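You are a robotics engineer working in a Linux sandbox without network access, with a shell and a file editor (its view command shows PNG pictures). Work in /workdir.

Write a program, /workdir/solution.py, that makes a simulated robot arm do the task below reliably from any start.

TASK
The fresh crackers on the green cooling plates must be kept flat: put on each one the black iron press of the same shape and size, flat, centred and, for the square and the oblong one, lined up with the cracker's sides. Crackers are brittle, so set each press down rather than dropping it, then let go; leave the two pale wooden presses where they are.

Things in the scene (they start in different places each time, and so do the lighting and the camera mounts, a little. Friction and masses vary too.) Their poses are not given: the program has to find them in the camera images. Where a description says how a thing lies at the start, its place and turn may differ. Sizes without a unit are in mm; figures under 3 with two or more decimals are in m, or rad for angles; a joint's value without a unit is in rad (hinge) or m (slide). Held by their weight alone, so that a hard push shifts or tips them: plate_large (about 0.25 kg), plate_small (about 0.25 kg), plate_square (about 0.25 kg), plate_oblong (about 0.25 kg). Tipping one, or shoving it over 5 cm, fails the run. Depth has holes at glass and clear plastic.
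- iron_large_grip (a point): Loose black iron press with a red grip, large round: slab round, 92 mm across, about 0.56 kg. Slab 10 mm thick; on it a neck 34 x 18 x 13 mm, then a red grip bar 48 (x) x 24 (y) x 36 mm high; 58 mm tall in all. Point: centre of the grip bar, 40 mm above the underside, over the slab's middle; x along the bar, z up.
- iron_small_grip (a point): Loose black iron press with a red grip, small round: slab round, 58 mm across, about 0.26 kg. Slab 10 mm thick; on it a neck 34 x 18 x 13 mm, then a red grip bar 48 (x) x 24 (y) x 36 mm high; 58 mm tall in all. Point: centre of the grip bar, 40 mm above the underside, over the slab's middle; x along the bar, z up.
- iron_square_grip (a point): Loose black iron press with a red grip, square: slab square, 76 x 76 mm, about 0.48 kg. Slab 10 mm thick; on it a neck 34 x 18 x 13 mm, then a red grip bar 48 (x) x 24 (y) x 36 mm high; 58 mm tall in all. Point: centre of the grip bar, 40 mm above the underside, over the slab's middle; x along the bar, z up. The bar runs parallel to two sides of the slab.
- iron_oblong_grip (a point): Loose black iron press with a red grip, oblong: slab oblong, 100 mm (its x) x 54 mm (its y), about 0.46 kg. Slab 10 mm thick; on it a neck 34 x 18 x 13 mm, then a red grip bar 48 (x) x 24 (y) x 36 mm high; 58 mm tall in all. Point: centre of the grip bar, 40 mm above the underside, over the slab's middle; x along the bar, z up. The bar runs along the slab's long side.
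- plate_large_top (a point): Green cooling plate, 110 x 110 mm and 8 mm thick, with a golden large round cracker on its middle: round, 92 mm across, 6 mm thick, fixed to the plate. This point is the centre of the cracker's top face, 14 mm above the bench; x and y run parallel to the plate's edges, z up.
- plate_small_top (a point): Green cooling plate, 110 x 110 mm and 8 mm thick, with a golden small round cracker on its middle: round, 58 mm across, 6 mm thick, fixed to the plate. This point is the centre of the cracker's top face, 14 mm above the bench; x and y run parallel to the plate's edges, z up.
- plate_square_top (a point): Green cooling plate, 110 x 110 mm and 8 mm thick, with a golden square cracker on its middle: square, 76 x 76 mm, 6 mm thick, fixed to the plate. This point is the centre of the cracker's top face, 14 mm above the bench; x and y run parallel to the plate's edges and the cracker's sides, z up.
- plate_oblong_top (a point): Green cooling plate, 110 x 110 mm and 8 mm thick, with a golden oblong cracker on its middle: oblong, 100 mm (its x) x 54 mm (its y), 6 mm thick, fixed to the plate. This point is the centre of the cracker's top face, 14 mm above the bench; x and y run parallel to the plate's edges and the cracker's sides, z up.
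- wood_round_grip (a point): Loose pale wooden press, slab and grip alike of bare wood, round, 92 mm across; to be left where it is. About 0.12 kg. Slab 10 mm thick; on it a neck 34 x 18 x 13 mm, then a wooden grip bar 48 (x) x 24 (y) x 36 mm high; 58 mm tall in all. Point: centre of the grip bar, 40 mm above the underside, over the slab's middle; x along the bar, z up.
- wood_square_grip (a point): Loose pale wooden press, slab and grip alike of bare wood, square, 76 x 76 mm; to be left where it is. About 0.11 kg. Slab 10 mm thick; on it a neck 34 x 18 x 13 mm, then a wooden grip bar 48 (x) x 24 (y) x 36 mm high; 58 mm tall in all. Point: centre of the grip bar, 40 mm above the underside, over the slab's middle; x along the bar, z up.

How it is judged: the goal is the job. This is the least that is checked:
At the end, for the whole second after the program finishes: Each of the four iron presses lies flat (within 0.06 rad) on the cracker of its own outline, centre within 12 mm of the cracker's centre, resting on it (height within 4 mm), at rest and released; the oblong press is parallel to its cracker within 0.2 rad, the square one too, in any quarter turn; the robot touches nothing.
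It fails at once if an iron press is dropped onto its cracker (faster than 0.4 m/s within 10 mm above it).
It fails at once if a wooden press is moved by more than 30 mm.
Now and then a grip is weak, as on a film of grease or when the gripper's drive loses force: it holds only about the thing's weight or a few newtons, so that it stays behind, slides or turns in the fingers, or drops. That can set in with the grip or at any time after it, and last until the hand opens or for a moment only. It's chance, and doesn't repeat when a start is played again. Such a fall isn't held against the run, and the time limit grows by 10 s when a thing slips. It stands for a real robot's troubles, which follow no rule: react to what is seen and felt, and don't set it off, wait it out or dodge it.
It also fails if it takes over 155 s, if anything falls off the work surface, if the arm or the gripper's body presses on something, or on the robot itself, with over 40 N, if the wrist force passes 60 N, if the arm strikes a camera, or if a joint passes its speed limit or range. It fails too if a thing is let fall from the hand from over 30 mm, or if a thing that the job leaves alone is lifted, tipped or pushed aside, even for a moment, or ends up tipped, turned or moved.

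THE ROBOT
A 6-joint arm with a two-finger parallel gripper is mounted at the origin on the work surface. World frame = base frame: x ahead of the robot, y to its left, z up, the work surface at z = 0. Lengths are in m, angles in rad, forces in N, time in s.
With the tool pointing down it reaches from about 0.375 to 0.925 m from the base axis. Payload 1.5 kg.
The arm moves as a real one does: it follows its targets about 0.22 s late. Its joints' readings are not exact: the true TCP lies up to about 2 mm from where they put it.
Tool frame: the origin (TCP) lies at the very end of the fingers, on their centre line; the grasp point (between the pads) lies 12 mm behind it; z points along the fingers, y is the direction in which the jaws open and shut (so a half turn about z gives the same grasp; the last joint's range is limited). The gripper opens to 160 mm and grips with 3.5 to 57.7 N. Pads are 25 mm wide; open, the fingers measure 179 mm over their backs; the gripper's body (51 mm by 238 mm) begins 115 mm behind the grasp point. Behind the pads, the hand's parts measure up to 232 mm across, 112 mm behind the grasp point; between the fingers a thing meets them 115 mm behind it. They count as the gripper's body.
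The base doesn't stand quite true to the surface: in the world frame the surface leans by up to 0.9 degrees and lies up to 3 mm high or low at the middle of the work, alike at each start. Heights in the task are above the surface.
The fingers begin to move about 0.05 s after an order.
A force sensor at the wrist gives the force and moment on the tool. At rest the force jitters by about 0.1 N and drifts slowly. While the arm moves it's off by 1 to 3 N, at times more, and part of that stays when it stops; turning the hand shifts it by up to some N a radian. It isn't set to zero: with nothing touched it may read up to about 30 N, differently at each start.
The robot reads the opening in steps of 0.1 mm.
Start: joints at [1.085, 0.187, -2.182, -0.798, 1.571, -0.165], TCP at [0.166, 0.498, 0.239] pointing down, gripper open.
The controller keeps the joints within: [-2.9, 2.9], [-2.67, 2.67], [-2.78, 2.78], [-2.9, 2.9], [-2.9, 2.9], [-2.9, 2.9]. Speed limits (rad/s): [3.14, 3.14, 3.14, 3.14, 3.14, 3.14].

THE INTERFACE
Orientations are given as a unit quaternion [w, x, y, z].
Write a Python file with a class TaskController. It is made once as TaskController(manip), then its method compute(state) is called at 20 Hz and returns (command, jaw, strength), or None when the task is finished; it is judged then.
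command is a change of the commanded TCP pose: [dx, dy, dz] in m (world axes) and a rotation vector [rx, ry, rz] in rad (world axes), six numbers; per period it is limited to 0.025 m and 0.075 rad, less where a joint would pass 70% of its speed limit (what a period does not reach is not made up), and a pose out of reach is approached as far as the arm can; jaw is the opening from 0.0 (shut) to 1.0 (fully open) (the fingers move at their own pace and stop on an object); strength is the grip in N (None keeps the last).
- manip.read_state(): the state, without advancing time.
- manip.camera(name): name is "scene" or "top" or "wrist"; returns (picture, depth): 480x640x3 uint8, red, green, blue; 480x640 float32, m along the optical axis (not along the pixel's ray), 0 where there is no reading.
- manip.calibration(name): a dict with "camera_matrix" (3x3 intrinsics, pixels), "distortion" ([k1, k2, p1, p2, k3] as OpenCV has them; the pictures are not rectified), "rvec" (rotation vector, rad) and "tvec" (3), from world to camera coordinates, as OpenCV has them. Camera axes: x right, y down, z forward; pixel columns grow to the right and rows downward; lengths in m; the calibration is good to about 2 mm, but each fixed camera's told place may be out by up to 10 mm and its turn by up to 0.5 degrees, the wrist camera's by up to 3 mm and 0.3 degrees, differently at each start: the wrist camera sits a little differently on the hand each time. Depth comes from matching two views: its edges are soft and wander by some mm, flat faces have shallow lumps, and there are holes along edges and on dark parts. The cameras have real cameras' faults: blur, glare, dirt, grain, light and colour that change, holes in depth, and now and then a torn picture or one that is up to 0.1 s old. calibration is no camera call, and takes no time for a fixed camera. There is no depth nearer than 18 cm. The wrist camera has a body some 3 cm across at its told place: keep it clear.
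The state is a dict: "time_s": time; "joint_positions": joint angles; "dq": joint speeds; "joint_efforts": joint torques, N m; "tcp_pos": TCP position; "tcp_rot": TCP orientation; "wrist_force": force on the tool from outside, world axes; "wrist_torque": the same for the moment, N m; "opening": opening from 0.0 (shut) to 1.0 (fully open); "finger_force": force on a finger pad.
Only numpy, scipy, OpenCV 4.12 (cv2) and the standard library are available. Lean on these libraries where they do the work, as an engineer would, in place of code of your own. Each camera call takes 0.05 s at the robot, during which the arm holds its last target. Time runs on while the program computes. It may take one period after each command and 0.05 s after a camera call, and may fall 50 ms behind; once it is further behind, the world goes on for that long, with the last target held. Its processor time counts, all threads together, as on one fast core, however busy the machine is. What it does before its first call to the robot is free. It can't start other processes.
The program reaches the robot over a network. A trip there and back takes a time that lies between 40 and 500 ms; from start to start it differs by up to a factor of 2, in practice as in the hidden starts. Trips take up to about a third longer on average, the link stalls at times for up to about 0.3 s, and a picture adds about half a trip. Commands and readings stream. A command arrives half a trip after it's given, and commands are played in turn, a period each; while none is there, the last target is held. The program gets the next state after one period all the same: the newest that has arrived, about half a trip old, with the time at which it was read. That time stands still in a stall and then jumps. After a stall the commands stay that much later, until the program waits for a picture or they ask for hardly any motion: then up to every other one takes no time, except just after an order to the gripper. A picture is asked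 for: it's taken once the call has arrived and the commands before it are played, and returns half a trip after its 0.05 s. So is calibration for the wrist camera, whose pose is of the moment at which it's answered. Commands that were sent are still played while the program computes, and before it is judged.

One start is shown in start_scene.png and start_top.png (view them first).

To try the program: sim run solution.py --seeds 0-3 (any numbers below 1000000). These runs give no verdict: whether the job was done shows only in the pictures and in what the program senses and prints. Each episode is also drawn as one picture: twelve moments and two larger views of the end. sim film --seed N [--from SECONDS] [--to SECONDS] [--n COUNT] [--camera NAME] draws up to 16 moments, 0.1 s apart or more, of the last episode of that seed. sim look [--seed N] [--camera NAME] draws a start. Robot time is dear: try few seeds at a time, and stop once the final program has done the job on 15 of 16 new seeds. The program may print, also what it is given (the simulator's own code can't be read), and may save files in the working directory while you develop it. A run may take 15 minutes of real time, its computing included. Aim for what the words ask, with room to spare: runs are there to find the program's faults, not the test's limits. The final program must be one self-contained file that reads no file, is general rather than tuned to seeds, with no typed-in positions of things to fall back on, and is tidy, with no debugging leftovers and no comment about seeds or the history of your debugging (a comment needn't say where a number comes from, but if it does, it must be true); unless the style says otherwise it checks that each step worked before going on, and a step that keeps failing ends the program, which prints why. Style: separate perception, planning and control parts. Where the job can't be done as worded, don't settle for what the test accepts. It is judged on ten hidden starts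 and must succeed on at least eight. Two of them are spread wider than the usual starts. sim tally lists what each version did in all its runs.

View /workdir/start_scene.png

View /workdir/start_top.png

```bash
cd /workdir; ls -la; sim --help; sim run --help; sim film --help; sim look --help; nproc; python3 -c "import cv2,scipy,numpy;print(cv2.__version__,scipy.__version__,numpy.__version__)"
```

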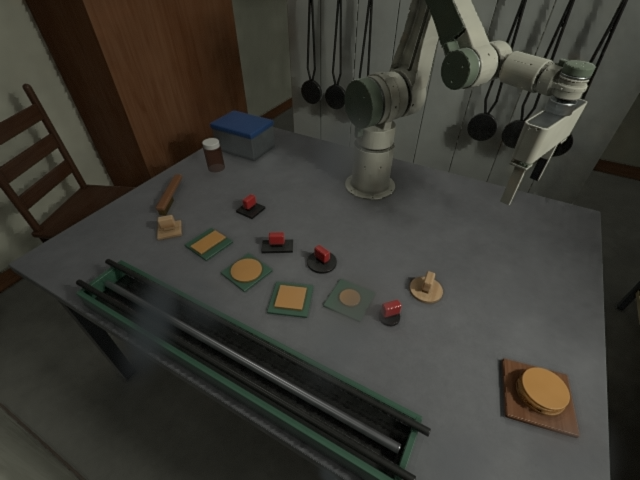

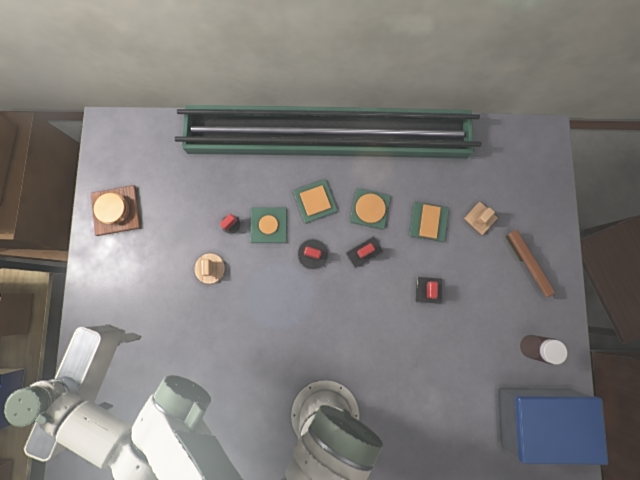

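```text
total 620
drwxr-xr-x  3 agent agent   4096 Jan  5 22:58 .
drwxr-xr-x 23 root  root    4096 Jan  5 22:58 ..
drwxr-xr-x  2 agent agent   4096 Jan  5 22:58 pics
-rw-r--r--  1 agent agent 332012 Jan  1  1970 start_scene.png
-rw-r--r--  1 agent agent 286543 Jan  1  1970 start_top.png
usage: sim [-h] {run,look,film,tally} ...

positional arguments:
  {run,look,film,tally}

options:
  -h, --help            show this help message and exit
usage: sim run [-h] [--seeds SEEDS] [--film] program

positional arguments:
  program

options:
  -h, --help     show this help message and exit
  --seeds SEEDS
  --film
usage: sim film [-h] [--seed SEED] [--from START] [--to STOP] [--n N]
                [--camera CAMERA]

options:
  -h, --help       show this help message and exit
  --seed SEED
  --from START
  --to STOP
  --n N
  --camera CAMERA
usage: sim look [-h] [--seed SEED] [--camera CAMERA]

options:
  -h, --help       show this help message and exit
  --seed SEED
  --camera CAMERA
4
4.12.0 1.16.1 2.3.5
```

```bash
cd /workdir; mkdir -p data; cat > probe.py <<'E'
import numpy as np, pickle, time, os
from scipy.spatial.transform import Rotation as R
class TaskController:
    def __init__(s, manip):
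        s.m=manip; s.g=s.run(); s.out=[]
    def snap(s,n):
        t=s.m.read_state()['time_s']
        im,d=s.m.camera(n); t1=s.m.read_state()['time_s']; c=s.m.calibration(n); st=s.m.read_state()
        print(n,t,t1,st['time_s'])
        s.out.append((n,im,d,c,st))
    def move(s,p,Rg):
        while True:
            dp=np.array(p)-s.p; dr=(Rg*s.R.inv()).as_rotvec()
            n=max(np.linalg.norm(dp)/0.015,np.linalg.norm(dr)/0.05)
            if n<1e-6: break
            k=min(1,1/n); s.p=s.p+dp*k; s.R=R.from_rotvec(dr*k)*s.R
            yield np.r_[dp*k,dr*k],1.0,None
        for i in range(25):
            yield np.zeros(6),1.0,None
        print(s.st['time_s'],s.st['tcp_pos']-s.p, s.st['joint_positions'], s.st['wrist_force'])
    def run(s):
        st=s.st; print(st)
        s.p=np.array(st['tcp_pos']); s.R=R.from_quat(st['tcp_rot'],scalar_first=True); print(s.R.as_matrix())
        for n in ['top','scene','wrist']:
            s.snap(n); print(s.out[-1][3])
        R0=s.R
        a0=np.arctan2(s.p[1],s.p[0])
        for a,z in [(0.5,0.3),(0,0.3),(-0.5,0.3),(-0.3,0.15)]:
            yield from s.move([0.55*np.cos(a),0.55*np.sin(a),z],R.from_rotvec([0,0,a-a0])*R0)
            s.snap('wrist')
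        s.snap('top')
        pickle.dump(s.out,open('data/p%d.pkl'%len(os.listdir('data')),'wb'))
    def compute(s,st):
        s.st=st
        return next(s.g,None)
E
sim run probe.py --seeds 0; ls data pics; for i in 1 2 3 4 5 6; do sim look --seed $i --camera top; done
```

```text
seed 0: ran (14.66 s)
  peaks (forces smoothed over 0.04 s; joint_speed as a share of its limit): {'wrist_N': 2.47, 'joint_speed': 0.26}
  printed:
    {'time_s': 0.0, 'joint_positions': array([ 1.0847462 ,  0.19252209, -2.18157431, -0.79195752,  1.57079612,
           -0.16520438]), 'dq': array([ 1.99422687e-04, -1.54307547e-05, -1.51894792e-04, -2.66544448e-04,
           -1.03163930e-03,  2.17779675e-04]), 'joint_efforts': array([ 1.03014068e-01, -3.20705696e+01,  2.14752269e+01, -4.96254490e+00,
            6.64073264e-03,  3.35524980e-03]), 'tcp_pos': array([0.1645489 , 0.49626025, 0.23444721]), 'tcp_rot': array([ 0.00251667,  0.81096454,  0.58506783, -0.00508226]), 'wrist_force': array([ 2.97720189,  5.58928593, -9.35357608]), 'wrist_torque': array([ 0.14265445, -0.1781374 , -0.06011255]), 'finger_force': 0.0, 'opening': 1.000025006251563}
    [[ 0.31533962  0.94896409 -0.00529823]
     [ 0.94891293 -0.31537861 -0.01002879]
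     [-0.01118791 -0.00186508 -0.99993567]]
    top 0.0 0.2667 0.2667
    {'camera_matrix': array([[391.42,   0.  , 319.06],
           [  0.  , 390.97, 238.53],
           [  0.  ,   0.  ,   1.  ]]), 'distortion': array([-0.05472,  0.0615 ,  0.0004 ,  0.00075, -0.02051]), 'rvec': array([ 2.12869613, -2.15018207,  0.17338326]), 'tvec': array([0.01778774, 0.5081378 , 1.12474199])}
    scene 0.2667 0.675 0.675
    {'camera_matrix': array([[349.56      ,   0.        , 319.68666667],
           [  0.        , 349.56      , 246.68666667],
           [  0.        ,   0.        ,   1.        ]]), 'distortion': array([0., 0., 0., 0., 0.]), 'rvec': array([ 1.28954249,  2.27219775, -0.90448923]), 'tvec': array([ 0.22219497, -0.27217441,  1.39332912])}
    wrist 0.675 1.1 1.3167
    {'camera_matrix': array([[268.51333333,   0.        , 319.5       ],
           [  0.        , 268.51333333, 239.5       ],
           [  0.        ,   0.        ,   1.        ]]), 'distortion': array([0., 0., 0., 0., 0.]), 'rvec': array([-2.8474457 ,  0.45895762,  0.0637652 ]), 'tvec': array([-0.01250743,  0.47199289,  0.57330916])}
    3.925 [0.00080389 0.00206508 0.00399034] [ 0.34544768  0.13217715 -1.99781788 -0.55898325  1.57082047 -0.15425343] [ 3.33797668  5.30810305 -9.63717943]
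    wrist 3.925 4.325 4.575
    6.7583 [0.00097289 0.00212603 0.00406467] [-0.15350215  0.13038448 -1.99985572 -0.55944662  1.57085012 -0.15316638] [ 3.82441929  4.86715954 -9.28737666]
    wrist 6.7583 7.1667 7.4167
    9.6333 [0.00104286 0.0020793  0.0040615 ] [-0.65343129  0.12802646 -2.00267031 -0.55989495  1.57083788 -0.15302392] [ 3.85850859  4.05830807 -9.4062879 ]
    wrist 9.6333 10.0333 10.2667
    12.15 [0.00108881 0.00181217 0.00426208] [-0.45375817  0.43076495 -2.20586929 -1.06620557  1.57083352 -0.15295485] [ 4.17649931  4.30578894 -9.48555768]
    wrist 12.15 12.6083 12.8167
    top 12.8167 13.2167 13.2167
seed 0 drawn, picture: /workdir/pics/film_1_0.png
1 run
data:
p0.pkl

pics:
film_1_0.png
picture: /workdir/pics/look_1.png
picture: /workdir/pics/look_2.png
picture: /workdir/pics/look_3.png
picture: /workdir/pics/look_4.png
picture: /workdir/pics/look_5.png
picture: /workdir/pics/look_6.png
```

```bash
cd /workdir; cat > v.py <<'E'
import pickle,cv2,numpy as np
from scipy.spatial.transform import Rotation as R
np.set_printoptions(precision=4,suppress=True)
o=pickle.load(open('data/p0.pkl','rb'))
rows=[]
for n,im,d,c,st in o:
    Rc=cv2.Rodrigues(c['rvec'])[0]; pc=-Rc.T@c['tvec']
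    Rt=R.from_quat(st['tcp_rot'],scalar_first=True).as_matrix()
    print(n,pc)
    if n=='wrist': print(Rt.T@(pc-st['tcp_pos']),'\n',Rt.T@Rc.T)
    u,v=np.meshgrid(np.arange(640.),np.arange(480.))
    r=cv2.undistortPoints(np.stack([u,v],-1).reshape(-1,1,2),c['camera_matrix'],c['distortion']).reshape(480,640,2)
    P=(np.dstack([r,np.ones((480,640))])*d[...,None])@Rc+pc
    h=cv2.applyColorMap(np.clip((P[...,2]+0.02)/0.09*255,0,255).astype(np.uint8),cv2.COLORMAP_TURBO); h[d==0]=0
    rows.append(np.hstack([im[...,::-1],h]))
cv2.imwrite('a.png',np.vstack([rows[0],rows[2],rows[3]]));cv2.imwrite('b.png',np.vstack(rows[4:7]))
L=[cv2.imread(f'pics/look_{i}.png') for i in range(1,7)]
cv2.imwrite('c.png',np.vstack([np.hstack(L[i:i+2]) for i in (0,2,4)]))
E
python3 v.py
```

View /workdir/a.png

View /workdir/b.png

View /workdir/c.png

```text
top [0.3234 0.0164 1.1911]
scene [1.1136 0.3944 0.8181]
wrist [0.2028 0.5688 0.4324]
[ 0.0786  0.013  -0.1988] 
 [[ 0.0009 -0.9691 -0.2467]
 [ 1.      0.0011 -0.0004]
 [ 0.0007 -0.2467  0.9691]]
wrist [0.5589 0.2918 0.5029]
[ 0.0786  0.013  -0.1988] 
 [[ 0.0009 -0.9691 -0.2467]
 [ 1.      0.0011 -0.0004]
 [ 0.0007 -0.2467  0.9691]]
wrist [ 0.6296 -0.0111  0.5029]
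[ 0.0786  0.013  -0.1988] 
 [[ 0.0009 -0.9691 -0.2467]
 [ 1.      0.001  -0.0004]
 [ 0.0007 -0.2467  0.9691]]
wrist [ 0.5464 -0.3109  0.5029]
[ 0.0786  0.013  -0.1988] 
 [[ 0.0009 -0.9691 -0.2467]
 [ 1.      0.0011 -0.0004]
 [ 0.0007 -0.2467  0.9691]]
wrist [ 0.5977 -0.1963  0.3529]
[ 0.0786  0.013  -0.1988] 
 [[ 0.0009 -0.9691 -0.2467]
 [ 1.      0.001  -0.0004]
 [ 0.0007 -0.2467  0.9691]]
top [0.3234 0.0164 1.1911]
```

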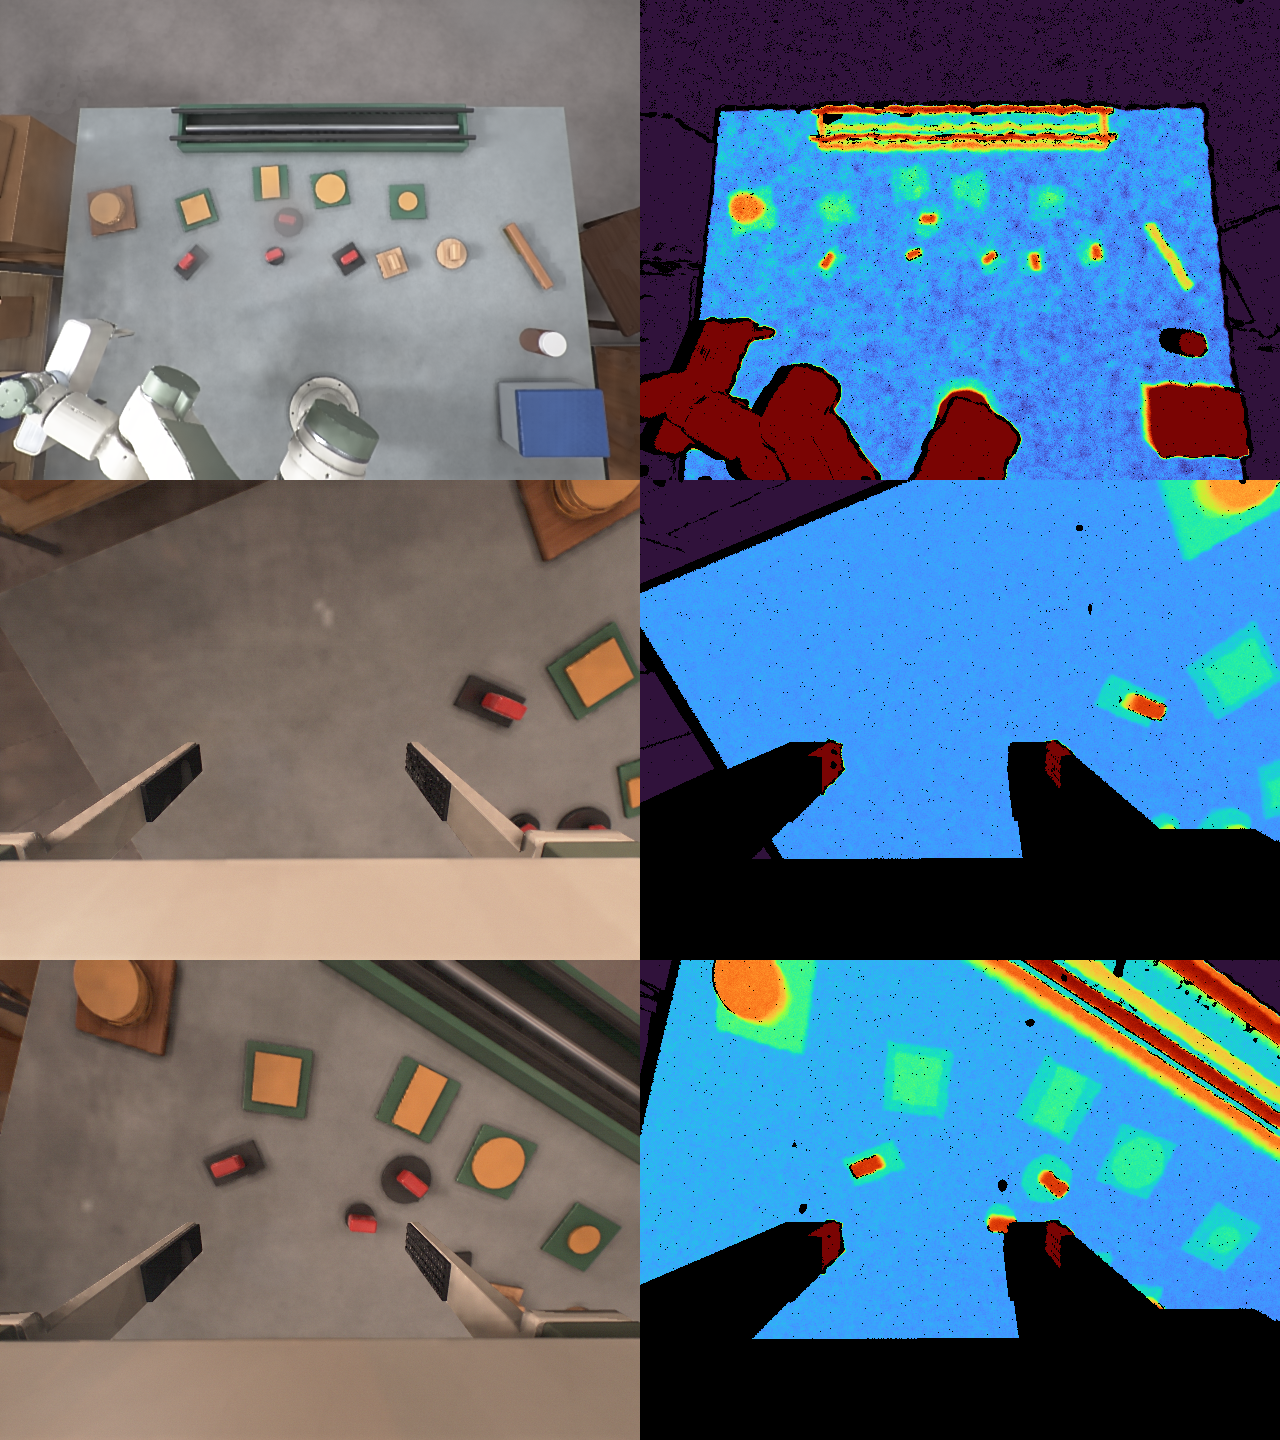

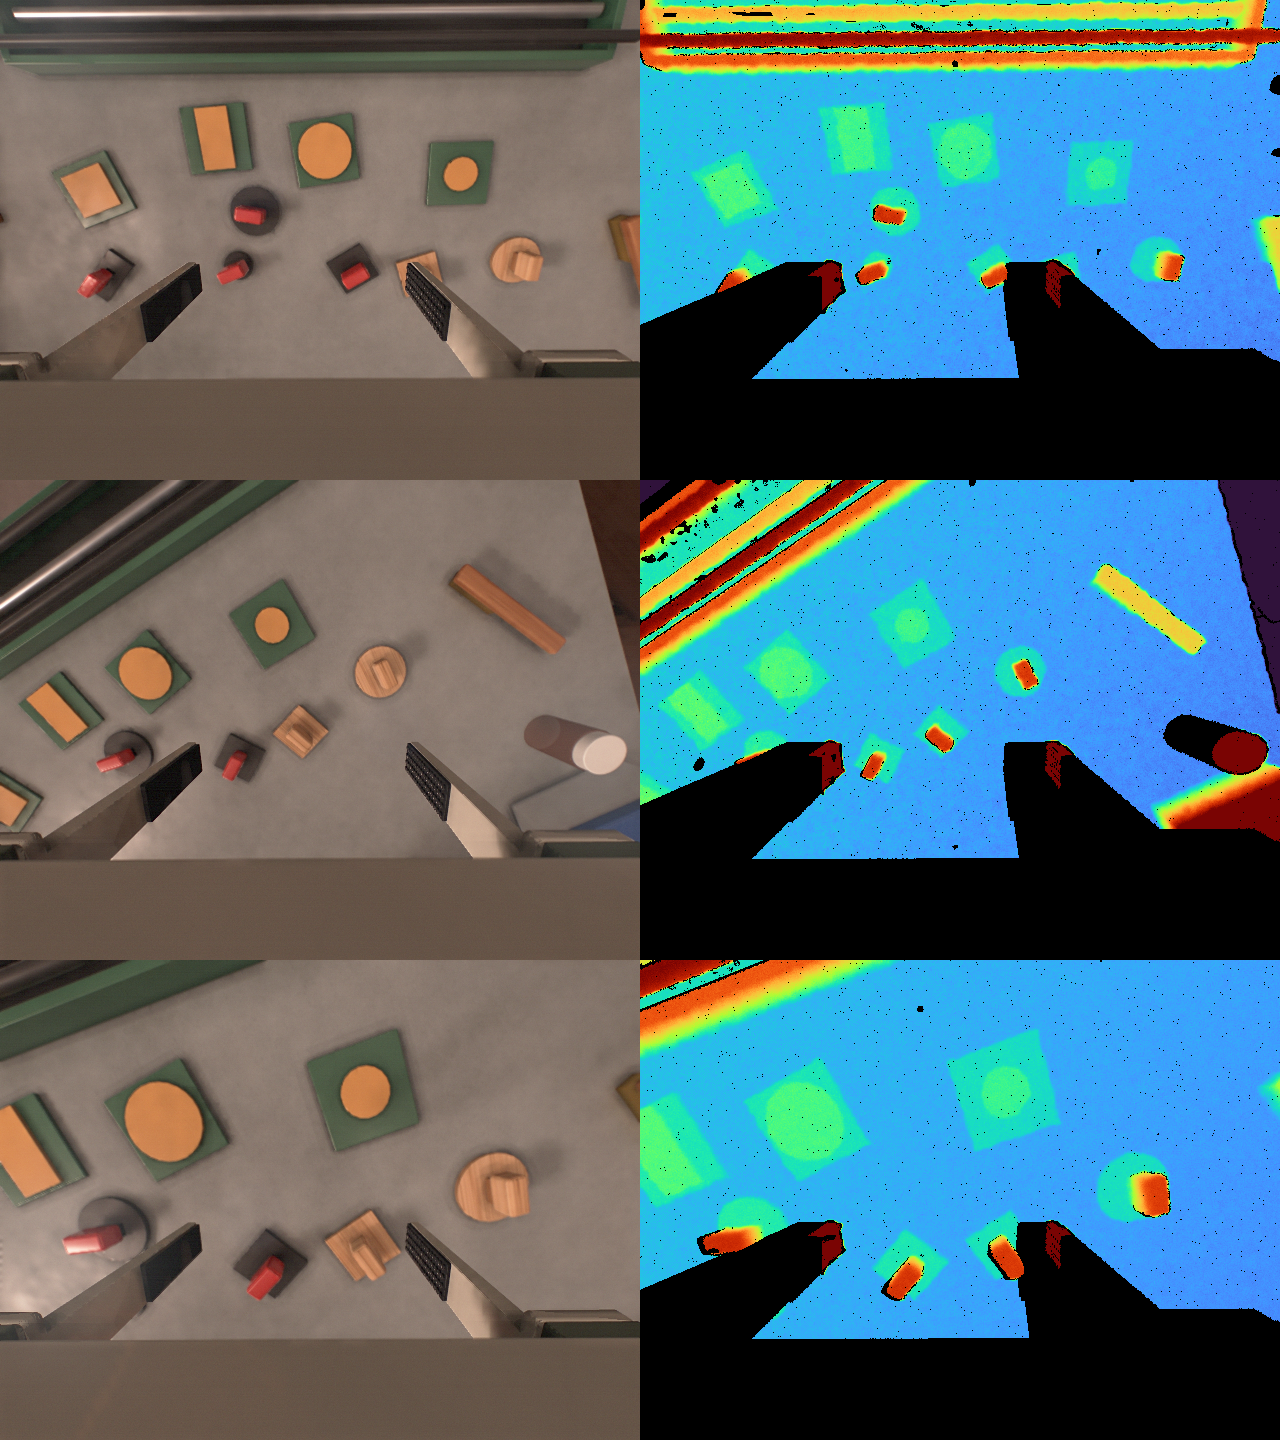

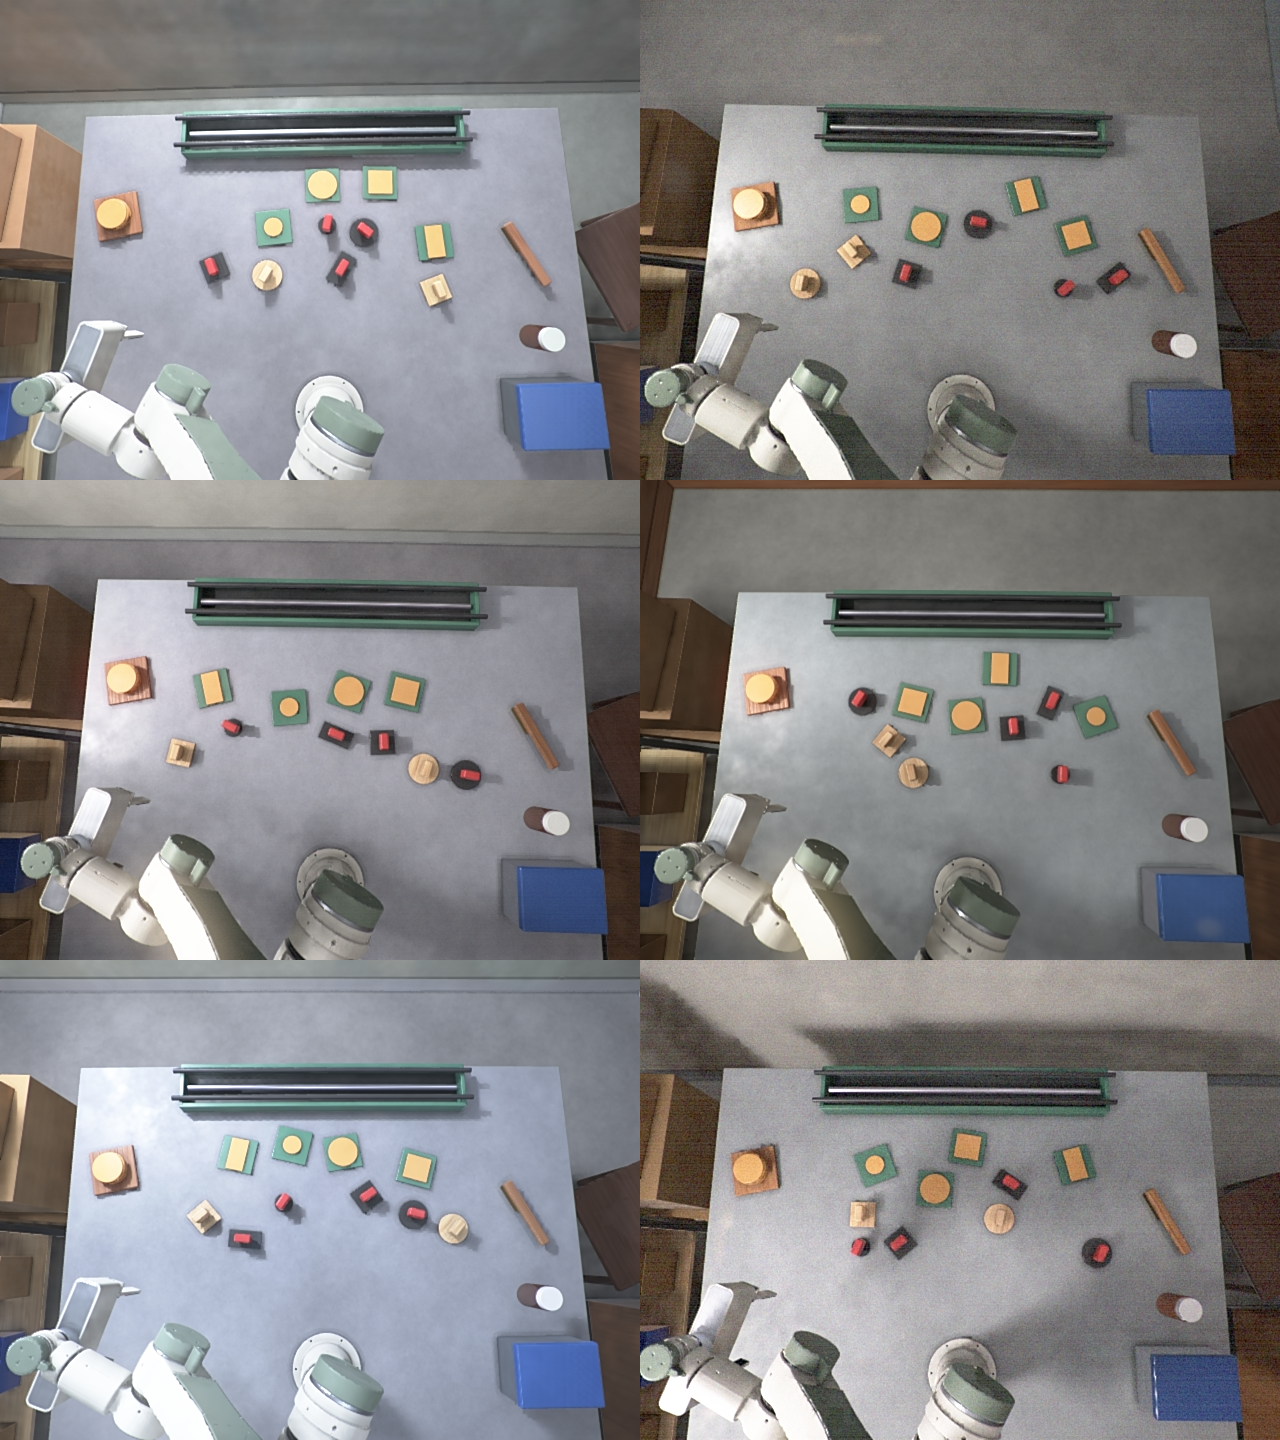

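```bash
cd /workdir; cat > solution.py <<'E'
"""Put each iron press on the cracker of the same outline.

Perception finds crackers, presses and obstacles in wrist-camera pictures.
Planning turns their poses into hand poses and carrying routes.
Control moves the arm and watches the grip and the wrist force.
The job at the end strings these together and checks every step.
"""
from dataclasses import dataclass

import cv2
import numpy as np
from scipy import ndimage, optimize, sparse
from scipy.sparse.csgraph import dijkstra
from scipy.spatial.transform import Rotation

# Outline of a cracker and of its press: (round?, size along x, size along y).
OUTLINES = {
    "large": (True, 0.092, 0.092),
    "small": (True, 0.058, 0.058),
    "square": (False, 0.076, 0.076),
    "oblong": (False, 0.100, 0.054),
}
# The smallest turn that maps an outline with corners onto itself.
SYMMETRY = {"square": np.pi / 2, "oblong": np.pi}
PLATE_SIDE, PLATE_TOP, CRACKER_TOP = 0.110, 0.008, 0.014
SLAB_TOP, BAR_BOTTOM, BAR_TOP = 0.010, 0.022, 0.058
BAR_LENGTH, BAR_WIDTH = 0.048, 0.024
JAW_SPAN = 0.160
PERIOD = 0.05
UP = np.array([0.0, 0.0, 1.0])


# ------------------------------------------------------------------ geometry

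@dataclass
class Pose:
    """A frame. A press has it on its underside, a cracker on its top face."""
    pos: np.ndarray
    rot: Rotation

    def __mul__(self, other):
        return Pose(self.apply(other.pos), self.rot * other.rot)

    def inv(self):
        back = self.rot.inv()
        return Pose(-back.apply(self.pos), back)

    def apply(self, points):
        return np.asarray(points) @ self.rot.as_matrix().T + self.pos

    def shifted(self, offset):
        return Pose(self.pos + offset, self.rot)

    @property
    def normal(self):
        return self.rot.as_matrix()[:, 2]

    @property
    def yaw(self):
        x_axis = self.rot.as_matrix()[:, 0]
        return np.arctan2(x_axis[1], x_axis[0])


def frame(normal, yaw):
    """The rotation whose z axis is `normal` and whose x axis heads to `yaw`."""
    x_axis = np.cross([-np.sin(yaw), np.cos(yaw), 0.0], normal)
    x_axis /= np.linalg.norm(x_axis)
    return Rotation.from_matrix(np.column_stack([x_axis, np.cross(normal, x_axis), normal]))


def wrap(angle, period=2 * np.pi):
    return (angle + period / 2) % period - period / 2


def angle_between(a, b):
    return np.arccos(np.clip(a @ b, -1.0, 1.0))


def flat_distance(a, b):
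    return np.linalg.norm(a[..., :2] - b[..., :2], axis=-1)


@dataclass
class Plane:
    normal: np.ndarray
    offset: float

    def height(self, points):
        return points @ self.normal - self.offset

    def raised(self, height):
        return Plane(self.normal, self.offset + height)

    def point_at(self, xy):
        return np.array([xy[0], xy[1], (self.offset - self.normal[:2] @ xy[:2]) / self.normal[2]])


def fit_plane(points, tolerance, max_lean):
    """RANSAC fit of an upward-facing plane; None if there is none."""
    if len(points) < 40:
        return None
    points = points[::len(points) // 2000 + 1].astype(float)
    a, b, c = points[np.random.default_rng(0).integers(len(points), size=(3, 120))]
    normals = np.cross(b - a, c - a)
    normals /= np.linalg.norm(normals, axis=1, keepdims=True) + 1e-15
    close = np.abs(points @ normals.T - np.sum(normals * a, axis=1)) < tolerance
    close &= np.abs(normals[:, 2]) > np.cos(max_lean)
    inliers = points[close[:, close.sum(axis=0).argmax()]]
    for _ in range(3):
        if len(inliers) < 30:
            return None
        normal = np.linalg.eigh(np.cov(inliers.T))[1][:, 0]
        normal = normal * np.sign(normal[2])
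        plane = Plane(normal, normal @ inliers.mean(axis=0))
        inliers = points[np.abs(plane.height(points)) < tolerance]
    return plane


# ---------------------------------------------------------------- perception

@dataclass
class Sighting:
    kind: str
    pose: Pose
    misfit: float  # share of the outline's area that disagrees with the picture


BAR_CORNERS = np.array([[x * BAR_LENGTH / 2, y * BAR_WIDTH / 2, z]
                        for x in (-1, 1) for y in (-1, 1) for z in (BAR_BOTTOM, BAR_TOP)])


def outline_radius(kind):
    is_round, size_x, size_y = OUTLINES[kind]
    return size_x / 2 if is_round else np.hypot(size_x, size_y) / 2


def inside_outline(kind, local):
    is_round, size_x, size_y = OUTLINES[kind]
    if is_round:
        return np.hypot(local[:, 0], local[:, 1]) < size_x / 2
    return (np.abs(local[:, 0]) < size_x / 2) & (np.abs(local[:, 1]) < size_y / 2)


def classify(pose, points, belongs):
    """The outline at `pose` that best parts the points that belong from the rest."""
    local = pose.inv().apply(points)
    near = np.hypot(local[:, 0], local[:, 1]) < 0.06
    local, belongs = local[near], belongs[near]
    misfits = {}
    for kind in OUTLINES:
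        inside = inside_outline(kind, local)
        misfits[kind] = 1 - np.sum(inside & belongs) / max(1, np.sum(inside | belongs))
    kind = min(misfits, key=misfits.get)
    return Sighting(kind, pose, misfits[kind])


def morph(mask, operation, size):
    return cv2.morphologyEx(mask.astype(np.uint8), operation, np.ones((size, size), np.uint8)) > 0


def contours(mask, min_area):
    found, _ = cv2.findContours(mask.astype(np.uint8), cv2.RETR_EXTERNAL, cv2.CHAIN_APPROX_NONE)
    return [contour[:, 0] for contour in found if cv2.contourArea(contour) >= min_area]


def bounding_box(points):
    """Centre, (long, short) sides and heading of the long side, seen from above."""
    centre, (a, b), degrees = cv2.minAreaRect(points[:, :2].astype(np.float32))
    return np.array(centre), np.array([max(a, b), min(a, b)]), np.radians(degrees + (90 if b > a else 0))


class View:
    """One colour and depth picture. Pixels are (column, row) pairs."""

    def __init__(self, picture, depth, camera_rays, camera, tool):
        self.camera, self.tool = camera, tool
        self.rays = cv2.transform(camera_rays, camera.rot.as_matrix())
        self.points = self.rays * depth[..., None] + camera.pos.astype(np.float32)
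        self.valid = depth > 0
        sample = self.points[::5, ::5][self.valid[::5, ::5]]
        self.bench = fit_plane(sample[np.abs(sample[:, 2]) < 0.03], 0.002, 0.05)
        if self.bench is not None:
            self.height = cv2.transform(self.points, np.r_[self.bench.normal, -self.bench.offset][None])
            self._sort_colours(picture)

    def _sort_colours(self, picture):
        """Colour masks, after balancing white and exposure on the grey bench."""
        on_bench = (self.valid & (np.abs(self.height) < 0.003))[::5, ::5]
        grey = np.maximum(np.median(picture[::5, ::5][on_bench], axis=0), 1.0)
        smooth = cv2.GaussianBlur(picture.astype(np.float32), (3, 3), 0)
        hue, saturation, value = cv2.split(
            cv2.cvtColor(cv2.transform(smooth, np.diag(1 / grey)), cv2.COLOR_RGB2HSV))
        self.red = ((hue > 335) | (hue < 14)) & (saturation > 0.35) & (value > 0.3)
        self.golden = (hue > 18) & (hue < 62) & (saturation > 0.25) & (value > 0.5)
        self.green = (hue > 80) & (hue < 185) & (saturation > 0.15)

    def _cast(self, pixels, plane):
        """Where the pixels' rays meet a plane."""
        rays = self.rays[pixels[:, 1], pixels[:, 0]].astype(float)
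        return self.camera.pos - rays * (plane.height(self.camera.pos) / (rays @ plane.normal))[:, None]

    def _around(self, centre, radius):
        """The pixels that look into a ball, and the same as an array index."""
        towards = centre - self.camera.pos
        along = cv2.transform(self.rays, towards[None])
        lengths = cv2.transform(self.rays * self.rays, np.ones((1, 3)))
        index = np.nonzero(along * along > lengths * float(towards @ towards - radius ** 2))
        return np.column_stack(index[::-1]), index

    def _points_within(self, contour):
        mask = cv2.fillPoly(np.zeros(self.valid.shape, np.uint8), [contour], 1)
        return self.points[np.nonzero(mask.view(bool) & self.valid)]

    def crackers(self):
        """Uncovered crackers: flat golden patches with green around them."""
        top = self.bench.raised(CRACKER_TOP)
        found = []
        for contour in contours(morph(self.golden, cv2.MORPH_OPEN, 3), 200):
            centre, sides, yaw = bounding_box(self._cast(contour, top))
            if sides[0] > 0.115 or sides[1] < 0.045:
                continue
            points = self._points_within(contour)
            if len(points) < 50 or abs(np.median(top.height(points))) > 0.005:
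                continue
            pose = Pose(top.point_at(centre), frame(top.normal, yaw))
            pixels, index = self._around(pose.pos, 0.06)
            points = self._cast(pixels, top)
            rim = (flat_distance(points, pose.pos) < PLATE_SIDE / 2) & ~self.golden[index]
            if rim.any() and self.green[index][rim].mean() > 0.35:
                found.append(classify(pose, points, self.golden[index]))
        return [sighting for sighting in found if sighting.misfit < 0.13]

    def plate(self, expected):
        """Pose of a covered cracker, from the edges of its plate; None if they are unclear."""
        top = self.bench.raised(PLATE_TOP)
        level = morph(self.valid & (np.abs(self.height - PLATE_TOP) < 0.005), cv2.MORPH_CLOSE, 5)
        pieces = [self._cast(contour, top)
                  for contour in contours(morph(self.green & level, cv2.MORPH_OPEN, 3), 30)]
        pieces = [piece for piece in pieces if flat_distance(piece, expected.pos).max() < PLATE_SIDE]
        if not pieces:
            return None
        centre, sides, yaw = bounding_box(np.vstack(pieces))
        if np.abs(sides - PLATE_SIDE).max() > 0.005:
            return None
        yaw = expected.yaw + wrap(yaw - expected.yaw, np.pi / 2)
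        return Pose(self.bench.raised(CRACKER_TOP).point_at(centre), frame(top.normal, yaw))

    def presses(self, near=None, radius=0.0):
        """Iron presses that are roughly upright, whether they stand or are held."""
        found = []
        red = morph(morph(self.red, cv2.MORPH_OPEN, 3), cv2.MORPH_CLOSE, 5)
        for contour in contours(red, 120):
            bar = self._points_within(contour)
            if len(bar) < 30:
                continue
            middle = np.median(bar, axis=0).astype(float)
            if self.bench.height(middle) < 0.03 or np.linalg.norm(bar.std(axis=0)) > 0.035:
                continue
            if near is None or flat_distance(middle, near) < radius:
                found.append(self._fit_press(contour, middle))
        return [sighting for sighting in found if sighting is not None]

    def _fit_press(self, contour, middle):
        """The slab's top face gives height and lean, the bar's silhouette place and turn."""
        pixels, index = self._around(middle - 0.04 * UP, 0.08)
        points, valid = self.points[index], self.valid[index]
        coloured = self.red[index] | self.green[index] | self.golden[index]
        past_fingers = (points - self.tool.pos) @ self.tool.normal > 0.004
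        iron = valid & ~coloured & past_fingers & (self.height[index] > 0.005)
        below_bar = (flat_distance(points, middle) < 0.045) & (np.abs(middle[2] - points[:, 2] - 0.04) < 0.022)
        slab = fit_plane(points[iron & below_bar], 0.0012, 0.6)
        if slab is None:
            return None
        pose = self._fit_bar(contour, slab.raised(-SLAB_TOP))
        if pose is None:
            return None
        above = slab.height(points)
        in_sight = valid & (above < 0.004)
        belongs = (above > -0.005) & ~self.green[index] & ~self.golden[index]
        return classify(pose, self._cast(pixels[in_sight], slab), belongs[in_sight])

    def _fit_bar(self, contour, underside):
        """Match the bar's silhouette by its extent in all directions of its top plane."""
        top = underside.raised(BAR_TOP)
        seen = self._cast(contour, top)
        angles = np.linspace(0, 2 * np.pi, 48, endpoint=False)
        directions = np.array([np.cos(angles), np.sin(angles)])
        extents = (seen[:, :2] @ directions).max(axis=0)

        def pose_of(guess):
            return Pose(underside.point_at(guess), frame(underside.normal, guess[2]))

        def errors(guess):
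            rays = pose_of(guess).apply(BAR_CORNERS) - self.camera.pos
            corners = self.camera.pos - rays * (top.height(self.camera.pos) / (rays @ top.normal))[:, None]
            error = (corners[:, :2] @ directions).max(axis=0) - extents
            return error - np.clip(error.mean(), -0.002, 0.002)  # blur swells or shrinks the patch

        centre, _, yaw = bounding_box(seen)
        fits = [optimize.least_squares(errors, [*centre, yaw + turn], x_scale=[1, 1, 40], max_nfev=8)
                for turn in (-0.4, 0.4)]
        best = min(fits, key=lambda fit: fit.cost)
        return pose_of(best.x) if np.sqrt(np.mean(best.fun ** 2)) < 0.0025 else None

    def tall_points(self):
        """Points that stand higher than a slab on a cracker."""
        tall = morph(self.valid & (self.height > 0.03) & (self.height < 0.2), cv2.MORPH_OPEN, 2)
        points = self.points[tall]
        return points[(points - self.tool.pos) @ self.tool.normal > 0.03]


class WristCamera:
    def __init__(self, manip):
        self.manip = manip
        self.mount = self.rays = None

    def shoot(self):
        """A view from where the hand rests."""
        picture, depth = self.manip.camera("wrist")
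        tool = tool_pose(self.manip.read_state())
        if self.mount is None:
            self._calibrate()
        return View(picture, depth, self.rays, tool * self.mount, tool)

    def _calibrate(self):
        told = self.manip.calibration("wrist")
        from_world = Pose(np.ravel(told["tvec"]), Rotation.from_rotvec(np.ravel(told["rvec"])))
        self.mount = (from_world * tool_pose(self.manip.read_state())).inv()
        xs, ys = np.meshgrid(np.arange(640, dtype=np.float32), np.arange(480, dtype=np.float32))
        ideal = cv2.undistortPoints(np.dstack([xs, ys]).reshape(-1, 1, 2),
                                    np.asarray(told["camera_matrix"]), np.asarray(told["distortion"]))
        self.rays = np.dstack([ideal.reshape(480, 640, 2), np.ones_like(xs)])


def tool_pose(state):
    return Pose(np.array(state["tcp_pos"], float), Rotation.from_quat(state["tcp_rot"], scalar_first=True))
E
cp solution.py perc.py
cat > t1.py <<'E'
import pickle,time,numpy as np
from perc import *
np.set_printoptions(precision=4,suppress=True)
class M:
    def camera(s,n): return s.r[1],s.r[2]
    def calibration(s,n): return s.r[3]
    def read_state(s): return s.r[4]
m=M(); c=WristCamera(m); ims=[]
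for r in pickle.load(open('data/p0.pkl','rb')):
    if r[0]!='wrist': continue
    m.r=r; t=time.process_time(); v=c.shoot(); t1=time.process_time(); a=v.crackers(); t2=time.process_time(); b=v.presses(); t3=time.process_time()
    print('view',v.bench,t1-t,t2-t1,t3-t2)
    for s in a:
        p=v.plate(s.pose); print(' C',s.kind,s.pose.pos,round(wrap(s.pose.yaw,np.pi),3),round(s.misfit,3),p and (p.pos-s.pose.pos,round(p.yaw-s.pose.yaw,3)))
    for s in b: print(' P',s.kind,s.pose.pos,round(wrap(s.pose.yaw,np.pi),3),round(s.misfit,3),s.pose.normal)
    im=r[1].copy(); im[v.red]=(255,0,0); im[v.green]=(0,255,0); im[v.golden]=(255,255,0); ims.append(im[...,::-1])
cv2.imwrite('a.png',np.vstack([np.hstack(ims[1:3]),np.hstack(ims[3:5])]))
E
python3 t1.py
```

View /workdir/a.png

```text
view Plane(normal=array([ 0.0003, -0.0008,  1.    ]), offset=np.float64(-0.002072085091359238)) 0.14959638600000003 0.03377364900000002 0.07363879900000003
 C square [0.599  0.3983 0.012 ] -1.214 0.121 (array([-0.0001,  0.0002,  0.    ]), np.float64(-0.001))
 P oblong [ 0.4355  0.4045 -0.0017] -0.726 0.1 [-0.0132  0.0014  0.9999]
view Plane(normal=array([-0.0015, -0.0042,  1.    ]), offset=np.float64(-0.002033427646024237)) 0.09694786499999997 0.06511606699999994 0.13608121900000003
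 C large [ 0.6647 -0.0192  0.0129] -1.071 0.093 (array([0.    , 0.0002, 0.    ]), np.float64(-0.344))
 C oblong [0.685  0.1675 0.0137] 0.085 0.1 (array([0.0002, 0.0003, 0.    ]), np.float64(-0.002))
 C square [0.5974 0.397  0.0145] 0.355 0.081 (array([ 0.0001, -0.0009, -0.    ]), np.float64(0.004))
 P small [0.4511 0.1472 0.0005] -1.136 0.178 [0.0634 0.024  0.9977]
 P large [ 0.5595  0.1096 -0.001 ] 1.377 0.076 [-0.0098 -0.0054  0.9999]
 P oblong [0.4321 0.4032 0.0002] -0.722 0.087 [0.0117 0.001  0.9999]
view Plane(normal=array([-0.0046, -0.0055,  1.    ]), offset=np.float64(-0.002310062950786531)) 0.11279211499999997 0.1049442319999998 0.107128844
 C small [ 0.6253 -0.2608  0.0131] 0.562 0.127 (array([0.0001, 0.0011, 0.    ]), np.float64(-0.532))
 C large [ 0.663  -0.0195  0.0146] 0.001 0.062 (array([0.0003, 0.0002, 0.    ]), np.float64(0.158))
 C oblong [0.6838 0.1678 0.0157] 0.085 0.087 (array([-0.0001, -0.0007, -0.    ]), np.float64(0.004))
 P square [ 0.4431 -0.0753  0.0004] -1.01 0.174 [0.0344 0.0038 0.9994]
 P small [0.4522 0.1478 0.0005] -1.229 0.19 [-0.0123  0.      0.9999]
 P large [0.5569 0.1099 0.0009] 1.394 0.087 [-0.0015 -0.0113  0.9999]
view Plane(normal=array([-0.0073, -0.0053,  1.    ]), offset=np.float64(-0.00230321719808645)) 0.041543566999999726 0.09201879000000002 0.09822963300000032
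 C oblong [0.6825 0.1684 0.0175] 0.087 0.12 (array([ 0.0002, -0.001 , -0.    ]), np.float64(-0.004))
 C large [ 0.6626 -0.0181  0.0164] -1.378 0.075 (array([-0.0002, -0.0014, -0.    ]), np.float64(-0.032))
 C small [ 0.624  -0.2588  0.0149] 1.071 0.09 (array([ 0.0002, -0.0007, -0.    ]), np.float64(0.529))
 P square [ 0.4442 -0.0748  0.0005] -0.983 0.08 [-0.0138 -0.0121  0.9998]
view Plane(normal=array([-0.0059, -0.0055,  1.    ]), offset=np.float64(-0.001823677033427877)) 0.04143003799999967 0.08705883700000028 0.12399305699999985
 C oblong [0.6834 0.1663 0.0171] 0.077 0.077 None
 C large [ 0.6629 -0.0197  0.016 ] 1.27 0.054 (array([-0.0002, -0.0009, -0.    ]), np.float64(0.46))
 C small [ 0.6245 -0.2607  0.0144] 1.272 0.071 (array([0.0002, 0.0004, 0.    ]), np.float64(0.327))
 P square [ 0.4446 -0.0762  0.0005] -1.061 0.096 [-0.0032 -0.0066  1.    ]
```

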